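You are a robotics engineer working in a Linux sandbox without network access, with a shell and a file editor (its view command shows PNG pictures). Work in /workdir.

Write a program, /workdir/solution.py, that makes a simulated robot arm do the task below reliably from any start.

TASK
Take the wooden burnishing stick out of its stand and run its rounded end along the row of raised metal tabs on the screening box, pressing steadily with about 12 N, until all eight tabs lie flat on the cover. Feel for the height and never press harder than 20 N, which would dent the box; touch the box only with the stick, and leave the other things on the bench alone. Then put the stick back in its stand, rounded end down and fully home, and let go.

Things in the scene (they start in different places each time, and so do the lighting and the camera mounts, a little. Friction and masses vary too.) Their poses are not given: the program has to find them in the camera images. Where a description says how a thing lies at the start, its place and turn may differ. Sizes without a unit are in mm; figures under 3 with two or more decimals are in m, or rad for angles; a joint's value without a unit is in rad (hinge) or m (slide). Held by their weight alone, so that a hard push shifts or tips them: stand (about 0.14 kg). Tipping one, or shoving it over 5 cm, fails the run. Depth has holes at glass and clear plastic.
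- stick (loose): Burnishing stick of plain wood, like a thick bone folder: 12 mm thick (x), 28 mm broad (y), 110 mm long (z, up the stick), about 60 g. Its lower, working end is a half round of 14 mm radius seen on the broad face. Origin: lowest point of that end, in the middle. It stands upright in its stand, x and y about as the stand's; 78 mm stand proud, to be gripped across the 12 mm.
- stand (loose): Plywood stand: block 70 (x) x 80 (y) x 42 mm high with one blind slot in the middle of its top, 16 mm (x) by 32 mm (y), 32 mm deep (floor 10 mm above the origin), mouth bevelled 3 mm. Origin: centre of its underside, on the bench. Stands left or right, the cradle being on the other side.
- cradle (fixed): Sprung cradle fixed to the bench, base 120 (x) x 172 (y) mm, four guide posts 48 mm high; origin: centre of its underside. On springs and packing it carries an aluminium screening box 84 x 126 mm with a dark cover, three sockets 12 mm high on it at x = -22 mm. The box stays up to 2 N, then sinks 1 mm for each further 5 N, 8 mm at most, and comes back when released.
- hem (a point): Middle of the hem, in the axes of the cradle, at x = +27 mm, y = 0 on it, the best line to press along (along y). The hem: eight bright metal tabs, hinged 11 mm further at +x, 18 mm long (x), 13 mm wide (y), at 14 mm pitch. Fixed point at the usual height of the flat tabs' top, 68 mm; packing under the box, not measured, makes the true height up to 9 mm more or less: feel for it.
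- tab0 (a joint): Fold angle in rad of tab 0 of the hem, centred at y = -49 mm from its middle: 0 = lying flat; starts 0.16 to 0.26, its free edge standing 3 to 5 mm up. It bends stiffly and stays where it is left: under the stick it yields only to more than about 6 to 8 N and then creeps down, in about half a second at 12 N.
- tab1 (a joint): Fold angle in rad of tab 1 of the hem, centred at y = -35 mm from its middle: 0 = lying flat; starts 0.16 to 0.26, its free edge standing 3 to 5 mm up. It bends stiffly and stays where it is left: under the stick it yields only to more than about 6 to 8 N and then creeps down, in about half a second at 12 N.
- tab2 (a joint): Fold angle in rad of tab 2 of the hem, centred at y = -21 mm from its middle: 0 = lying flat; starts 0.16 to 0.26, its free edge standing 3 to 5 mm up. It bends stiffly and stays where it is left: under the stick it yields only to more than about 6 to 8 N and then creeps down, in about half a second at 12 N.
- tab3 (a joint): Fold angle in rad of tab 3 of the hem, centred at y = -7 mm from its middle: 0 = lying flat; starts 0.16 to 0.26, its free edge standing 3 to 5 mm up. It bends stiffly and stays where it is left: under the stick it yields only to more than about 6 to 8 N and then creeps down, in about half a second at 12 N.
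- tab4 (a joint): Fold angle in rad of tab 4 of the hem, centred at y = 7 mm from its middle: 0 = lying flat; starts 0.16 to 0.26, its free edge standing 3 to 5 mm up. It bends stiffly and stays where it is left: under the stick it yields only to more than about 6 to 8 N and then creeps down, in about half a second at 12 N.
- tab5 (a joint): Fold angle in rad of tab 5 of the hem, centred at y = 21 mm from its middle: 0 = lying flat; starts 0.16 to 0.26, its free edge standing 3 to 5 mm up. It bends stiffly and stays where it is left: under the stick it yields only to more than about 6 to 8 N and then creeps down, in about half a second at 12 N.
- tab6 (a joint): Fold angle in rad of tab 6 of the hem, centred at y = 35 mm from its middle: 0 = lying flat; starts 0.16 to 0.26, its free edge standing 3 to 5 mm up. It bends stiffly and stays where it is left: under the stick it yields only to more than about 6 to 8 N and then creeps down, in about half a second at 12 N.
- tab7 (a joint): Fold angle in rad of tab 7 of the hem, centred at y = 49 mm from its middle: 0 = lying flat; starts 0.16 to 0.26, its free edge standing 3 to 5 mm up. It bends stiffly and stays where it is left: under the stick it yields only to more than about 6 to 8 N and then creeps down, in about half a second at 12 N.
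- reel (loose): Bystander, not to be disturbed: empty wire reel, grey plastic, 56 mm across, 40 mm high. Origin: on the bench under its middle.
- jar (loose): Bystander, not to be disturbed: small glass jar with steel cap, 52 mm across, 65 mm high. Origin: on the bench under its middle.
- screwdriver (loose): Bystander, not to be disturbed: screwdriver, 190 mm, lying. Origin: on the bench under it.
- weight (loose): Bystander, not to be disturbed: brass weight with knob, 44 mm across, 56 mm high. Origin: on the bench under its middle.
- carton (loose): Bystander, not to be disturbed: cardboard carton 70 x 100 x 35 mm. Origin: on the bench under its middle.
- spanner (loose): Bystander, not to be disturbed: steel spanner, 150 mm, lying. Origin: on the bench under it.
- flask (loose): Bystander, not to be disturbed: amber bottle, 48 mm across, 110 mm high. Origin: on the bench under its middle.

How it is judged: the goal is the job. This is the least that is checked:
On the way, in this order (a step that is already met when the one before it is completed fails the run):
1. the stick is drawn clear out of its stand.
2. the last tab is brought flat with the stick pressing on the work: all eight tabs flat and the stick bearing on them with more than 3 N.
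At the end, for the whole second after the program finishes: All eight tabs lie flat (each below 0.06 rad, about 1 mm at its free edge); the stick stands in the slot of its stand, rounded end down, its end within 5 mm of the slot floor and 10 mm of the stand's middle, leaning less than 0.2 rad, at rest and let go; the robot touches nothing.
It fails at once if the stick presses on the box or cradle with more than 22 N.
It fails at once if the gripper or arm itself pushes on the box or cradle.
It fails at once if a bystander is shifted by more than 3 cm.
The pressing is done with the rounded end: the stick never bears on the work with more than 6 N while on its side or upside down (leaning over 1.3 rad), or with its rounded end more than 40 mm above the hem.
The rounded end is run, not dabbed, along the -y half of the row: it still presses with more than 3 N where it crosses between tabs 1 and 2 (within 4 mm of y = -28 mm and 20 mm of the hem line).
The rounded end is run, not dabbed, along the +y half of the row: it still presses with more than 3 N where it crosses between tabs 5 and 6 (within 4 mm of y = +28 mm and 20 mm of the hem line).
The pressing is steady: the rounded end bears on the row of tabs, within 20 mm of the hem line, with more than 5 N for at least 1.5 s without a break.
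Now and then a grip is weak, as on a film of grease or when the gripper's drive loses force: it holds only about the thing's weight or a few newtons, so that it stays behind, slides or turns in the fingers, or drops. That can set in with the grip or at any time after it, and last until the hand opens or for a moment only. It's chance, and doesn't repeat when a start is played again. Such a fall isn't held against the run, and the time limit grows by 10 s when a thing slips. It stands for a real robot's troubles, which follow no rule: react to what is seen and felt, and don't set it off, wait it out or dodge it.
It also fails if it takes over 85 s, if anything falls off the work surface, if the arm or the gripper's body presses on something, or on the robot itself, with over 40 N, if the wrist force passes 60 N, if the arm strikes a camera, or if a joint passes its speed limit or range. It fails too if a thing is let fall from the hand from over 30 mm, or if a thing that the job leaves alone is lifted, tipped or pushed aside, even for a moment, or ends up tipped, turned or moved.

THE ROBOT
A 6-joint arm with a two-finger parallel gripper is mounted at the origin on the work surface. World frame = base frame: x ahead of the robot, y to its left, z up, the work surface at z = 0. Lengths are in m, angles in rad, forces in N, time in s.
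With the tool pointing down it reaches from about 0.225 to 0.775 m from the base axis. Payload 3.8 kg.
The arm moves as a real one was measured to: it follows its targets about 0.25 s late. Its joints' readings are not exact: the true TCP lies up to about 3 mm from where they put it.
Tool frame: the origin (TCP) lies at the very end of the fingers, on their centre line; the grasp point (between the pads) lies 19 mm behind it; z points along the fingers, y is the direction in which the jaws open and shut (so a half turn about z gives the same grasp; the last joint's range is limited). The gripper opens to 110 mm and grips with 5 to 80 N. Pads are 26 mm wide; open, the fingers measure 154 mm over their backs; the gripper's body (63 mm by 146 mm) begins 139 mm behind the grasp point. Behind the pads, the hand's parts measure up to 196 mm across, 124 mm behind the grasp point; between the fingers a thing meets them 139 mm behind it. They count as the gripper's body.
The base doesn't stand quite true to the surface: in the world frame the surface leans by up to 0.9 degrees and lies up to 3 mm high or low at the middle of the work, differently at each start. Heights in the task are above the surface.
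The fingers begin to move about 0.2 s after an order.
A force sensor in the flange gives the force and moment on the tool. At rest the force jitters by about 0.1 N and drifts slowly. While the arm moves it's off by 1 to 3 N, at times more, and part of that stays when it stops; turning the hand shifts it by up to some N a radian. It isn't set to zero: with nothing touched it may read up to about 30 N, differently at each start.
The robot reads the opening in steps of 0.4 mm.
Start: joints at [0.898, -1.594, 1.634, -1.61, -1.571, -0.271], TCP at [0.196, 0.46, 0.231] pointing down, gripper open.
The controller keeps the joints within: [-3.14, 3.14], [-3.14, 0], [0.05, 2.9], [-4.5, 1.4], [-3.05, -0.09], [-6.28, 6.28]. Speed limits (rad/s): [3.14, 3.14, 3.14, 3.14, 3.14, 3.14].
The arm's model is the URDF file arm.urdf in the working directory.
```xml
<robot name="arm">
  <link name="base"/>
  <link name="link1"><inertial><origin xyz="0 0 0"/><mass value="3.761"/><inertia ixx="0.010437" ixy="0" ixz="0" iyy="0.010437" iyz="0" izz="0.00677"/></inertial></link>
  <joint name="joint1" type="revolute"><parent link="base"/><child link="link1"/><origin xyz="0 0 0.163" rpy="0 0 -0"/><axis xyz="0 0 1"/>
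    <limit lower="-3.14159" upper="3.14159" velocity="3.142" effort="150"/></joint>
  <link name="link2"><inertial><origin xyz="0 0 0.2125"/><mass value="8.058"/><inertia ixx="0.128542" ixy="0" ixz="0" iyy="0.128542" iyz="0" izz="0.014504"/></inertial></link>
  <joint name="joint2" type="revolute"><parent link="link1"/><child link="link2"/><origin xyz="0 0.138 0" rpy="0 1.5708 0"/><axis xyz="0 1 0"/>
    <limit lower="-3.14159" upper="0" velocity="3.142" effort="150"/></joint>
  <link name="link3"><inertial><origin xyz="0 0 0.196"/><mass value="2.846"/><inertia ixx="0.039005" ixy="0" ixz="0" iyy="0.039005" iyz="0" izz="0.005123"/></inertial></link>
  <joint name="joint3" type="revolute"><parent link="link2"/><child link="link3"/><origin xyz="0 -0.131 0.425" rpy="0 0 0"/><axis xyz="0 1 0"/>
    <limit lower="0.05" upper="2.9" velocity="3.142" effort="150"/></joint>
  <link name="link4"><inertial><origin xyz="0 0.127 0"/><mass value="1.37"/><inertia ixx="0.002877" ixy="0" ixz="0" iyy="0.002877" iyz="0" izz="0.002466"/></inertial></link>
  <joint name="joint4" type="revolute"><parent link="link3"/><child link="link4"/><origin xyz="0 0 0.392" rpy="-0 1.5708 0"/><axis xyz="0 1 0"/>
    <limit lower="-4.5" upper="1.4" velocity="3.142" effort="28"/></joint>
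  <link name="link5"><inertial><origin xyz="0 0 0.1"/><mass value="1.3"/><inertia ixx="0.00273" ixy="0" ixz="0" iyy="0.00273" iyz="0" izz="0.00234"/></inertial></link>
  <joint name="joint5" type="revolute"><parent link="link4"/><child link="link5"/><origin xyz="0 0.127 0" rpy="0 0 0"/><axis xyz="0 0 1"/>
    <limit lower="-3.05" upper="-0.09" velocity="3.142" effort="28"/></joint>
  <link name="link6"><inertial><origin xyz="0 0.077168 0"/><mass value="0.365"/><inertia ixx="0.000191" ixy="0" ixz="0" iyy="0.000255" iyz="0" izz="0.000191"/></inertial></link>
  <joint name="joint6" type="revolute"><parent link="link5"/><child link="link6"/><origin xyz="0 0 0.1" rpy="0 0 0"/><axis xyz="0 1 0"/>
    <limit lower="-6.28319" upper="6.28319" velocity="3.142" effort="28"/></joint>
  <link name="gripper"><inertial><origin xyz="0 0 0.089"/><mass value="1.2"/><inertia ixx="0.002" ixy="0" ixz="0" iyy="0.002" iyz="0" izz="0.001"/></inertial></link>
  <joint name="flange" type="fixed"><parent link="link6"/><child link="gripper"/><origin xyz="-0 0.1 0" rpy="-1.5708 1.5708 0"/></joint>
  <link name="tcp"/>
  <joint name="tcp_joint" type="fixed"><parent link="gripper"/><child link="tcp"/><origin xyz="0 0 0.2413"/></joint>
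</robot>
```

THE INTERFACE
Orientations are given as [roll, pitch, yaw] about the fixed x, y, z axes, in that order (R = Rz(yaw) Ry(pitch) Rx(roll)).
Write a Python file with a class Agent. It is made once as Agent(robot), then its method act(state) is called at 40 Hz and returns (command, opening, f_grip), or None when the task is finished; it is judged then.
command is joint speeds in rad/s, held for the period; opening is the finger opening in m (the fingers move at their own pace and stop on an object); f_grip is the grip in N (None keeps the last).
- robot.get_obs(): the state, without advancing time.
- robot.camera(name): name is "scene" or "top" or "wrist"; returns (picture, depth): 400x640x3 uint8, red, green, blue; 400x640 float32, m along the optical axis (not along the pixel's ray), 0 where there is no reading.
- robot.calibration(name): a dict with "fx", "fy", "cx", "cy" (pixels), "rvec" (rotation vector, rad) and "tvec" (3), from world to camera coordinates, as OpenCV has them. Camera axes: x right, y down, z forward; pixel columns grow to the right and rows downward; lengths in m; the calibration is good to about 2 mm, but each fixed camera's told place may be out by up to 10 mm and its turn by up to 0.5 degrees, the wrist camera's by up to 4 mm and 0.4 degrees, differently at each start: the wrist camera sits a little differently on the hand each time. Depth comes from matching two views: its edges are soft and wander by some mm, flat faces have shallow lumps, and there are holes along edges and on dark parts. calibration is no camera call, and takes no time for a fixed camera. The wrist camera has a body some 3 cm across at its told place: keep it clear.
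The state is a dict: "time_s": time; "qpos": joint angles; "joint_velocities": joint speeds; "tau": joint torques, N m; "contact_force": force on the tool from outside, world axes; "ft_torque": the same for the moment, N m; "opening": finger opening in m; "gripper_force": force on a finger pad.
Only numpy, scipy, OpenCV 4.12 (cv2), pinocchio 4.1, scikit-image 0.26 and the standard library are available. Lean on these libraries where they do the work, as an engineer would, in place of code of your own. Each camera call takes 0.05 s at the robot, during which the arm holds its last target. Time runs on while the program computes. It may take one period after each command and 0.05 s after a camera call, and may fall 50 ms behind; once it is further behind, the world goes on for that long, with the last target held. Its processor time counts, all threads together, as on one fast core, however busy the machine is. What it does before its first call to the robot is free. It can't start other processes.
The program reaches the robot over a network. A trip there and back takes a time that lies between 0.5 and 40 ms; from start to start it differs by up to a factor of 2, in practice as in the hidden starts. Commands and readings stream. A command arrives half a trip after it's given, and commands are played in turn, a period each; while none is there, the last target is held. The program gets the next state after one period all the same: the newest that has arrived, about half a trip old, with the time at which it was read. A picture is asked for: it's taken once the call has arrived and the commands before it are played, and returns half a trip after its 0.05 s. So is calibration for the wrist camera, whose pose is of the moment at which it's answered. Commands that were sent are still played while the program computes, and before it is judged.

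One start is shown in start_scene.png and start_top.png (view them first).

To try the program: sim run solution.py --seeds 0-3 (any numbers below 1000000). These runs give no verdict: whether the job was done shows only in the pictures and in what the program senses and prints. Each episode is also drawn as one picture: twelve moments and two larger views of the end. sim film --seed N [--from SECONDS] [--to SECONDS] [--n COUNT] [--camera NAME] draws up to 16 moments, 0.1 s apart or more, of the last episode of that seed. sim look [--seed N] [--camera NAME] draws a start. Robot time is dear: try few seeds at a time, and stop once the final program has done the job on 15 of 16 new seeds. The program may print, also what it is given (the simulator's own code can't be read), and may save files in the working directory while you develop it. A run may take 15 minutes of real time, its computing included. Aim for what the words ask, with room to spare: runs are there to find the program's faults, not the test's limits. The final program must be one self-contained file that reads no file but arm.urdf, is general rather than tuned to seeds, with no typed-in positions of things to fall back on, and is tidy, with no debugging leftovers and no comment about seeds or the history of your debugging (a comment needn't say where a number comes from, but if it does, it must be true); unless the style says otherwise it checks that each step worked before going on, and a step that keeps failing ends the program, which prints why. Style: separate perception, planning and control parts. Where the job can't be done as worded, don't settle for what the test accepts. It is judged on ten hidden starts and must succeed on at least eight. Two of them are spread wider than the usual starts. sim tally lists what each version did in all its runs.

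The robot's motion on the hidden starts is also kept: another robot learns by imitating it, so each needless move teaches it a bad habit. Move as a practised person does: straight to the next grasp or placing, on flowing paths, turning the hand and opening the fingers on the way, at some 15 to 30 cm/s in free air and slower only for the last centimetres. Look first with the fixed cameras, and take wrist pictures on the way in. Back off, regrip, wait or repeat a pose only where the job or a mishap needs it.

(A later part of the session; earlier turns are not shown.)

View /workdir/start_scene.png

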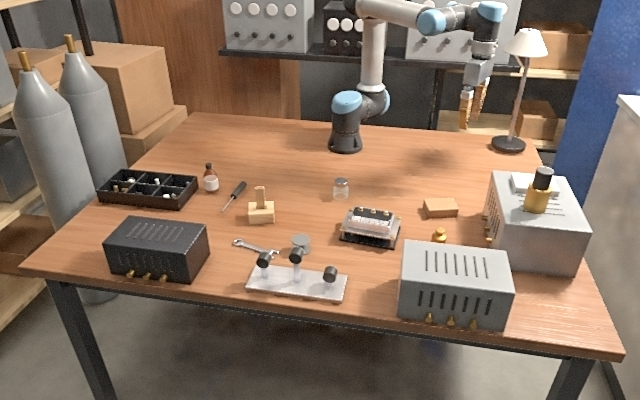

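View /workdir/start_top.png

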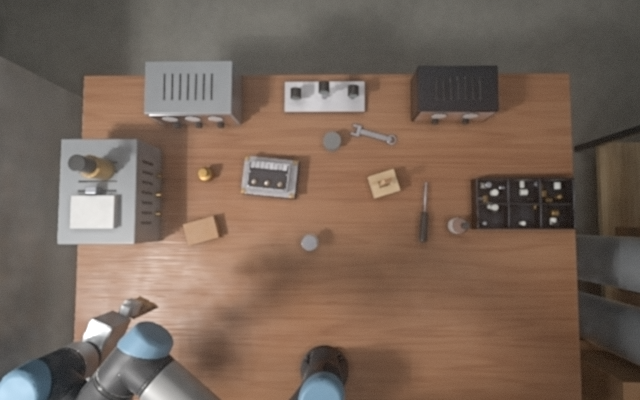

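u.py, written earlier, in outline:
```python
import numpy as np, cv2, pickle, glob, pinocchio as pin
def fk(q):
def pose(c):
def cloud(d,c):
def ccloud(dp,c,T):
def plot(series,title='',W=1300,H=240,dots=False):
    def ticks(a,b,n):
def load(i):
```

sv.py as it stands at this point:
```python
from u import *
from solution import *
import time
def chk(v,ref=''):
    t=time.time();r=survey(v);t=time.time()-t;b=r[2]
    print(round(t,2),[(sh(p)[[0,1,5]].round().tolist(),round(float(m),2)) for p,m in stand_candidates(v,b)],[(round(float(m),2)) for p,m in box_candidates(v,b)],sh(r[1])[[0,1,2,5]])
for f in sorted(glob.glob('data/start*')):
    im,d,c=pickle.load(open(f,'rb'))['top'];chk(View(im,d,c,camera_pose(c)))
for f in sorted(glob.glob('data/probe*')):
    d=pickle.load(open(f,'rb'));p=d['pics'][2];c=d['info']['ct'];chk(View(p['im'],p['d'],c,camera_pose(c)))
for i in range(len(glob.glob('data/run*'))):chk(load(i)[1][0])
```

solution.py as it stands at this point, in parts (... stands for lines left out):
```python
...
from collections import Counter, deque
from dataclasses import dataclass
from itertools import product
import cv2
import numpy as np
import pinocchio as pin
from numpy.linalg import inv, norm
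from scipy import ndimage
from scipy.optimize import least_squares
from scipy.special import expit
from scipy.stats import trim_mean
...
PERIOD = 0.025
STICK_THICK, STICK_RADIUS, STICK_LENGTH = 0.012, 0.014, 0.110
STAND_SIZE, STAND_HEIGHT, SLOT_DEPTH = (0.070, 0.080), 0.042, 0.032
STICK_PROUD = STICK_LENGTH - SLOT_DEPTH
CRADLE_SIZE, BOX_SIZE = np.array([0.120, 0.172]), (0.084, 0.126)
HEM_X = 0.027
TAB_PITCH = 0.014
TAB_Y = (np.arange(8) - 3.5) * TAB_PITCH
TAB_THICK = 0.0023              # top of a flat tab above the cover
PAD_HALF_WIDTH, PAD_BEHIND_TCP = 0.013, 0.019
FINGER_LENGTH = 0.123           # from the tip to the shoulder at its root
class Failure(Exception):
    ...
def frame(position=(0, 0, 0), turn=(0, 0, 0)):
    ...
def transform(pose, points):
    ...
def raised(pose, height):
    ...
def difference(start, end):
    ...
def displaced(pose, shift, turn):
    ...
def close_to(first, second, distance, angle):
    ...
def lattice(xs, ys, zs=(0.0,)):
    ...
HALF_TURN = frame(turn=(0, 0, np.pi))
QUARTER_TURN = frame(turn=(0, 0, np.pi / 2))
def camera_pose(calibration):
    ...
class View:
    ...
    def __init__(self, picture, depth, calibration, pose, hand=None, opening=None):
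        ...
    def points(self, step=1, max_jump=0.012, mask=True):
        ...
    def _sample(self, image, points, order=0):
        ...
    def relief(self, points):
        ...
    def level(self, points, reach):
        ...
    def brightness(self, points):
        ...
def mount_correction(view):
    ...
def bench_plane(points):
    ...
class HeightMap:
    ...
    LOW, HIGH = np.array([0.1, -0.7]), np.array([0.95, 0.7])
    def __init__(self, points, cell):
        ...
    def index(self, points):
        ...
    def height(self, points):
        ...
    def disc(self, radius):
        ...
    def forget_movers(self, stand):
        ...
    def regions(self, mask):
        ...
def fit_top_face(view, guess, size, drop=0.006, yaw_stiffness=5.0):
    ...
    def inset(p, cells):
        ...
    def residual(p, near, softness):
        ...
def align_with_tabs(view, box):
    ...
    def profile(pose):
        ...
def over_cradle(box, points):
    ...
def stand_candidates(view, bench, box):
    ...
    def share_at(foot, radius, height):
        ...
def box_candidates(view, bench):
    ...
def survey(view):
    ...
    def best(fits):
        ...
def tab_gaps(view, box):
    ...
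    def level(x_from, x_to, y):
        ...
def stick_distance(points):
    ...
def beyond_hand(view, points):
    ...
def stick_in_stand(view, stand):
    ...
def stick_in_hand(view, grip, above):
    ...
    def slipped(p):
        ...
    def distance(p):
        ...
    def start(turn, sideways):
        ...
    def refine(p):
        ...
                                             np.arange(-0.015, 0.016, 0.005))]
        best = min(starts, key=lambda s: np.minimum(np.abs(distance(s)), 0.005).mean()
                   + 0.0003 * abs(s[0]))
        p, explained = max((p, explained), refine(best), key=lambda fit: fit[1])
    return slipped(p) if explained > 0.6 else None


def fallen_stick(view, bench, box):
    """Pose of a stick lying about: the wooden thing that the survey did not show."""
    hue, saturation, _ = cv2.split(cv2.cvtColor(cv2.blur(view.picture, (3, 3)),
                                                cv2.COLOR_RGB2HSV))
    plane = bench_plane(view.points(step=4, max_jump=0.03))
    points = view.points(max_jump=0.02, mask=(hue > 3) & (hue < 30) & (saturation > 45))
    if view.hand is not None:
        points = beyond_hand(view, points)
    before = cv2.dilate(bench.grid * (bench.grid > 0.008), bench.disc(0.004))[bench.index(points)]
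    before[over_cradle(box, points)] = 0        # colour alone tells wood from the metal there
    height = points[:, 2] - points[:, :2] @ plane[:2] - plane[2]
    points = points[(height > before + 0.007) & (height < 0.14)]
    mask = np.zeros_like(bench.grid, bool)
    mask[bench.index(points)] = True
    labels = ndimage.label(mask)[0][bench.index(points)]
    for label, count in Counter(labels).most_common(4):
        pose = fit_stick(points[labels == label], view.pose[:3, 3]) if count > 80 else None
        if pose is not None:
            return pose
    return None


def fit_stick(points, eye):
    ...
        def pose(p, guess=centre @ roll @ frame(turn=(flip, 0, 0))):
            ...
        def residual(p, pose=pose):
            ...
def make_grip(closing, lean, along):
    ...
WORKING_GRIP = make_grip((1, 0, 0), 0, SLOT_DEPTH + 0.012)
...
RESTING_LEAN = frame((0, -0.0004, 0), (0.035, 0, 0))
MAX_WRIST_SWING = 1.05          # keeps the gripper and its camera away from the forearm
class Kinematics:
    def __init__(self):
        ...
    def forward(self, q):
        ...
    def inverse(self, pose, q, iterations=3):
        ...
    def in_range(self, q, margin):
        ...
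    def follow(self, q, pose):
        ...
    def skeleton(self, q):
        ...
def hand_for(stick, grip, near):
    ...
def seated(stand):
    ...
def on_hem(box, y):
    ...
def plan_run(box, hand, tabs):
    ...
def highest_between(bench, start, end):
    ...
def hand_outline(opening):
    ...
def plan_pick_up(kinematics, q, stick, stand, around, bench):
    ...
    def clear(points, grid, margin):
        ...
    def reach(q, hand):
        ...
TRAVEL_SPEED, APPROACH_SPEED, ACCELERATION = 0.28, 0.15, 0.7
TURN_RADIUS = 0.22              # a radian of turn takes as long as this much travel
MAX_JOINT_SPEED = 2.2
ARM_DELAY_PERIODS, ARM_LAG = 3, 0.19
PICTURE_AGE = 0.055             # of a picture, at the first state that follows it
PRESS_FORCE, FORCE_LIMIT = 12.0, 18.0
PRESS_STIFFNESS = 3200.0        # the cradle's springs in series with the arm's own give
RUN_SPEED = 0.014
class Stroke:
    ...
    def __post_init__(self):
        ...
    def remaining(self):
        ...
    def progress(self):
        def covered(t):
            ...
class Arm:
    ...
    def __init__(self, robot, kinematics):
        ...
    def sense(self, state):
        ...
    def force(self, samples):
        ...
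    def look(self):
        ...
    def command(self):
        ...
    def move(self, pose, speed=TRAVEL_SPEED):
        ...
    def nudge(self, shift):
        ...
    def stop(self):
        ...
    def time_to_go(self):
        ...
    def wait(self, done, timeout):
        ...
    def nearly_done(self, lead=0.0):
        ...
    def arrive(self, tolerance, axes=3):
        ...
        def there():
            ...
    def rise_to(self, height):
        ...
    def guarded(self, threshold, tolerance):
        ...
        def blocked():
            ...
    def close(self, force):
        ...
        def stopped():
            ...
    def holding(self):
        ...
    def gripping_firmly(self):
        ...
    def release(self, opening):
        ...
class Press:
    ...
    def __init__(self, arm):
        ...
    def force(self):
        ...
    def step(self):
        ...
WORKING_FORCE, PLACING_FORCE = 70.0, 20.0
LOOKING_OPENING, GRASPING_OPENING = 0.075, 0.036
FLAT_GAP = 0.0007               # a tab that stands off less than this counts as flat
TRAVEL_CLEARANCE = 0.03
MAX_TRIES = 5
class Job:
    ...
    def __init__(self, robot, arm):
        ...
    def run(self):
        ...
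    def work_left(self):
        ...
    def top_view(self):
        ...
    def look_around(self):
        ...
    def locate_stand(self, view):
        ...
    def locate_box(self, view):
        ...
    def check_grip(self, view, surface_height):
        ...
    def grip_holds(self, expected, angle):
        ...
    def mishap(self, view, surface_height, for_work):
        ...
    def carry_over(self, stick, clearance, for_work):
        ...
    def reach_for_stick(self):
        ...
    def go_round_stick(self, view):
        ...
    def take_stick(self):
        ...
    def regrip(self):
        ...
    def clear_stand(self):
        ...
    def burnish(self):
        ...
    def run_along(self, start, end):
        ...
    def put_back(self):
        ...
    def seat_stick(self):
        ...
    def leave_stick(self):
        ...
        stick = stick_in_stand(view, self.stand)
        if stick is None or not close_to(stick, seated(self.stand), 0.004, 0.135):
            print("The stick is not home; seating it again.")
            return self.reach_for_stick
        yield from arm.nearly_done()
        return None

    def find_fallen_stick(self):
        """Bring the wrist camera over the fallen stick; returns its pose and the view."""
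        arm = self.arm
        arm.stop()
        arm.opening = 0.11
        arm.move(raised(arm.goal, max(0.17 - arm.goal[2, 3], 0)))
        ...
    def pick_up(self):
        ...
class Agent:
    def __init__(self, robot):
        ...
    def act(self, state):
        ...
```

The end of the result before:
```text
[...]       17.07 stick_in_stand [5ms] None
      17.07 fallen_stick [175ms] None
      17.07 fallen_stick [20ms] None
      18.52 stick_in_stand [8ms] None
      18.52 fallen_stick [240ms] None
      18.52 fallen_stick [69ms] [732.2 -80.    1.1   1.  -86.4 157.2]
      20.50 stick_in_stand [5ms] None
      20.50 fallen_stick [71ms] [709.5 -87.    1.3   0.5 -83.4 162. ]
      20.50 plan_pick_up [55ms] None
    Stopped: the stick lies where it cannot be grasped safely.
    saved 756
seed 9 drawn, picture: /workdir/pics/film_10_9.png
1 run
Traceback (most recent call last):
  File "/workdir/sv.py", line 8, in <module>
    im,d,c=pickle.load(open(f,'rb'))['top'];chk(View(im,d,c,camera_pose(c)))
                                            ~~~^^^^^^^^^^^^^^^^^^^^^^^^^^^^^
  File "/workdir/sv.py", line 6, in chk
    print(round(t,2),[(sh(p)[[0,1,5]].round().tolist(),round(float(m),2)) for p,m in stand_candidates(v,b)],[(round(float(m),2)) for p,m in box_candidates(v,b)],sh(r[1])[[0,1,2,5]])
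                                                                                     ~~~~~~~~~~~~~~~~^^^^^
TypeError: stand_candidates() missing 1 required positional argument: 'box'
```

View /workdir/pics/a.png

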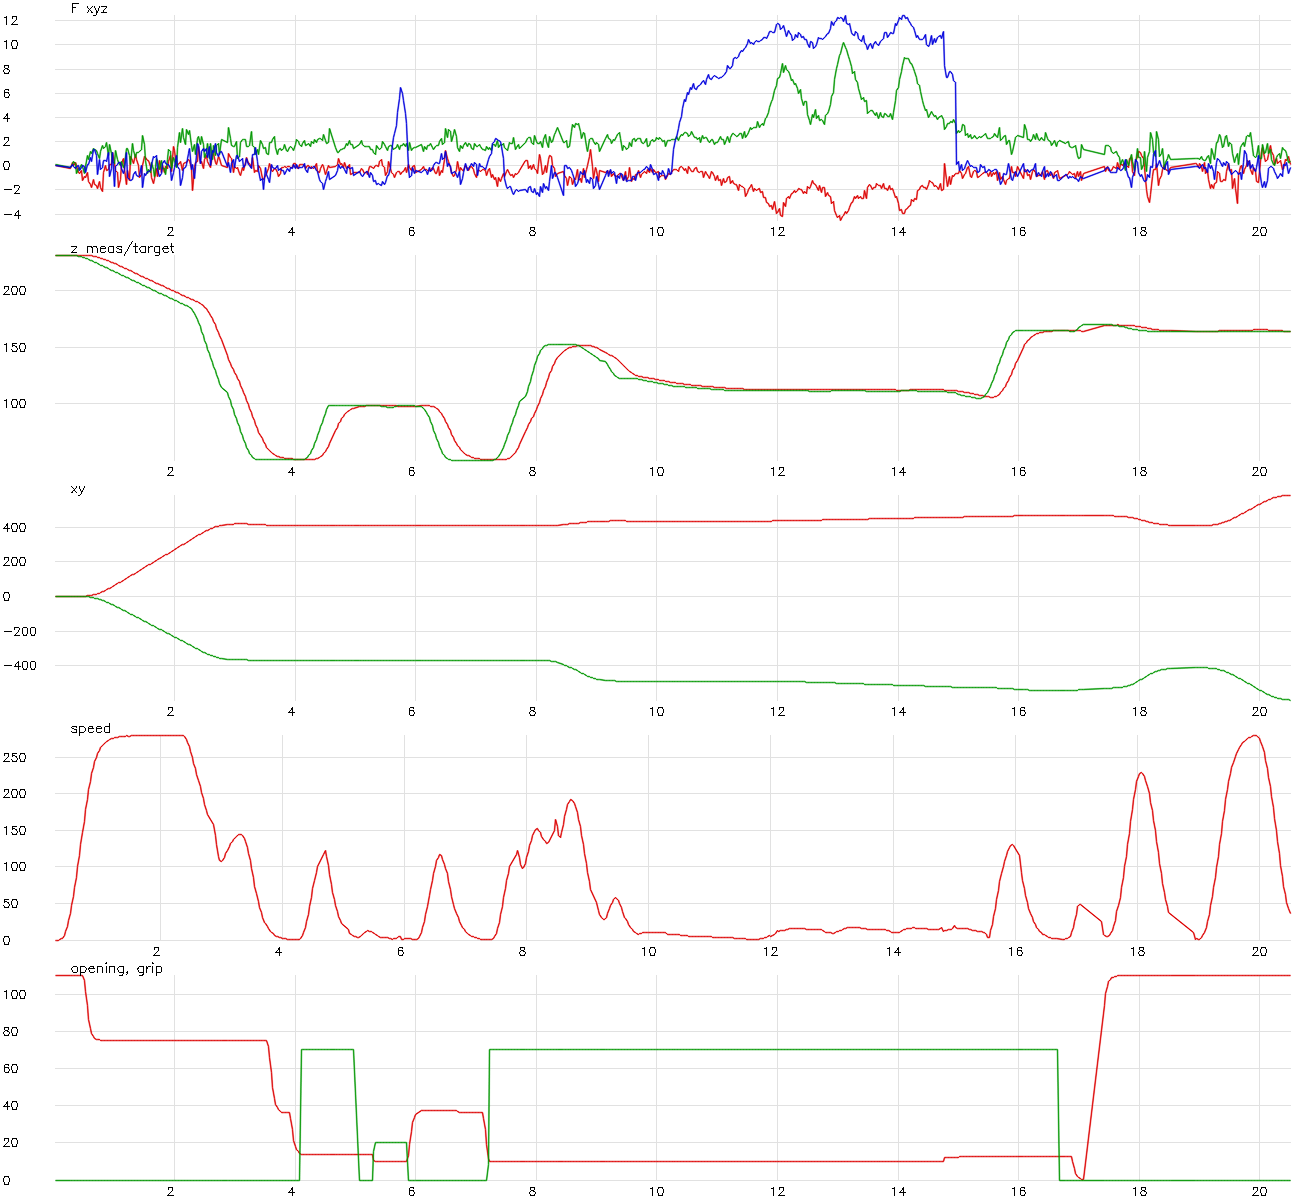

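```bash
cd /workdir; sed -i 's/stand_candidates(v,b)/stand_candidates(v,b,r[1])/' sv.py; python sv.py; cat > a.py <<'E'
from u import *
from solution import *
import sys
R,V=load(int(sys.argv[1]));ims=[]
for e in [e for e in R['ev'] if e[1]=='fallen_stick']:
    v=V[e[2]];im=v.picture[...,::-1].copy()
    if e[4] is not None:
        P=transform(inv(v.pose)@e[4],np.array([(x,y,z) for x in(-.006,.006) for y,z in[(0,0),(.014,.014),(.014,.11),(-.014,.11),(-.014,.014),(0,0)]]));cv2.polylines(im,[(P[:,:2]/P[:,2:]*v.focal+v.centre).round().astype('i4')],False,(0,255,0))
    ims.append(im)
z=ccloud(v.depth,dict(fx=v.focal[0],fy=v.focal[1],cx=v.centre[0],cy=v.centre[1]),v.pose)[...,2];ims.append(cv2.applyColorMap(np.clip((z+.01)/.1*255,0,255).astype('u1'),cv2.COLORMAP_TURBO))
if len(ims)%2:ims.append(v.picture[...,::-1])
cv2.imwrite('pics/b.png',np.vstack([np.hstack(ims[i:i+2]) for i in range(0,len(ims),2)]))
E
cp a.py fs.py; python fs.py -1
```

View /workdir/pics/b.png

```text
0.1 [([485.0, -44.0, -169.0], 0.05), ([485.0, -44.0, -169.0], 0.05), ([486.0, -45.0, -82.0], 0.15), ([485.0, -44.0, -77.0], 0.16)] [0.07] [509.  235.   65.7 -34.5]
0.13 [([461.0, 287.0, 176.0], 0.08), ([462.0, 285.0, -105.0], 0.23), ([460.0, 274.0, -95.0], 0.15), ([461.0, 287.0, -4.0], 0.08)] [0.05] [ 599.2 -225.1   67.1   32.6]
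0.1 [([494.0, 128.0, 161.0], 0.07), ([494.0, 128.0, 161.0], 0.08), ([495.0, 128.0, -120.0], 0.21), ([494.0, 128.0, -20.0], 0.08)] [0.06] [ 566.8 -220.3   71.3   18.3]
0.1 [([617.0, -148.0, 156.0], 0.06), ([617.0, -150.0, -121.0], 0.17), ([617.0, -150.0, -120.0], 0.16), ([617.0, -148.0, -25.0], 0.06)] [0.06] [623.4 117.7  75.1  -4.1]
0.1 [([644.0, -198.0, 79.0], 0.16), ([645.0, -197.0, 163.0], 0.06), ([645.0, -197.0, 163.0], 0.05), ([645.0, -196.0, -114.0], 0.16)] [0.07] [473.8 263.   68.9  -7.1]
0.09 [([462.0, 290.0, 158.0], 0.08), ([461.0, 288.0, -123.0], 0.19), ([461.0, 288.0, -122.0], 0.19), ([462.0, 290.0, -22.0], 0.08)] [0.06] [ 596.7 -199.2   67.1    9.1]
0.11 [([560.0, 281.0, -164.0], 0.05), ([560.0, 281.0, -164.0], 0.05), ([562.0, 277.0, -78.0], 0.17), ([563.0, 272.0, -74.0], 0.13)] [0.07] [ 559.3 -240.3   56.7  -28.4]
0.1 [([657.0, -167.0, 172.0], 0.05), ([657.0, -168.0, -104.0], 0.19), ([657.0, -167.0, -94.0], 0.19), ([656.0, -167.0, -7.0], 0.06)] [0.07] [597.8 218.4  72.9  20.9]
0.1 [([569.0, -225.0, 174.0], 0.06), ([570.0, -225.0, -105.0], 0.19), ([569.0, -215.0, -97.0], 0.14), ([569.0, -225.0, -6.0], 0.07)] [0.08] [541.9 210.4  64.1  25. ]
0.08 [([615.0, 94.0, 21.0], 0.05), ([615.0, 94.0, 105.0], 0.16), ([615.0, 94.0, 106.0], 0.16), ([615.0, 94.0, -160.0], 0.05)] [0.06] [645.  -79.9  66.   32.7]
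```

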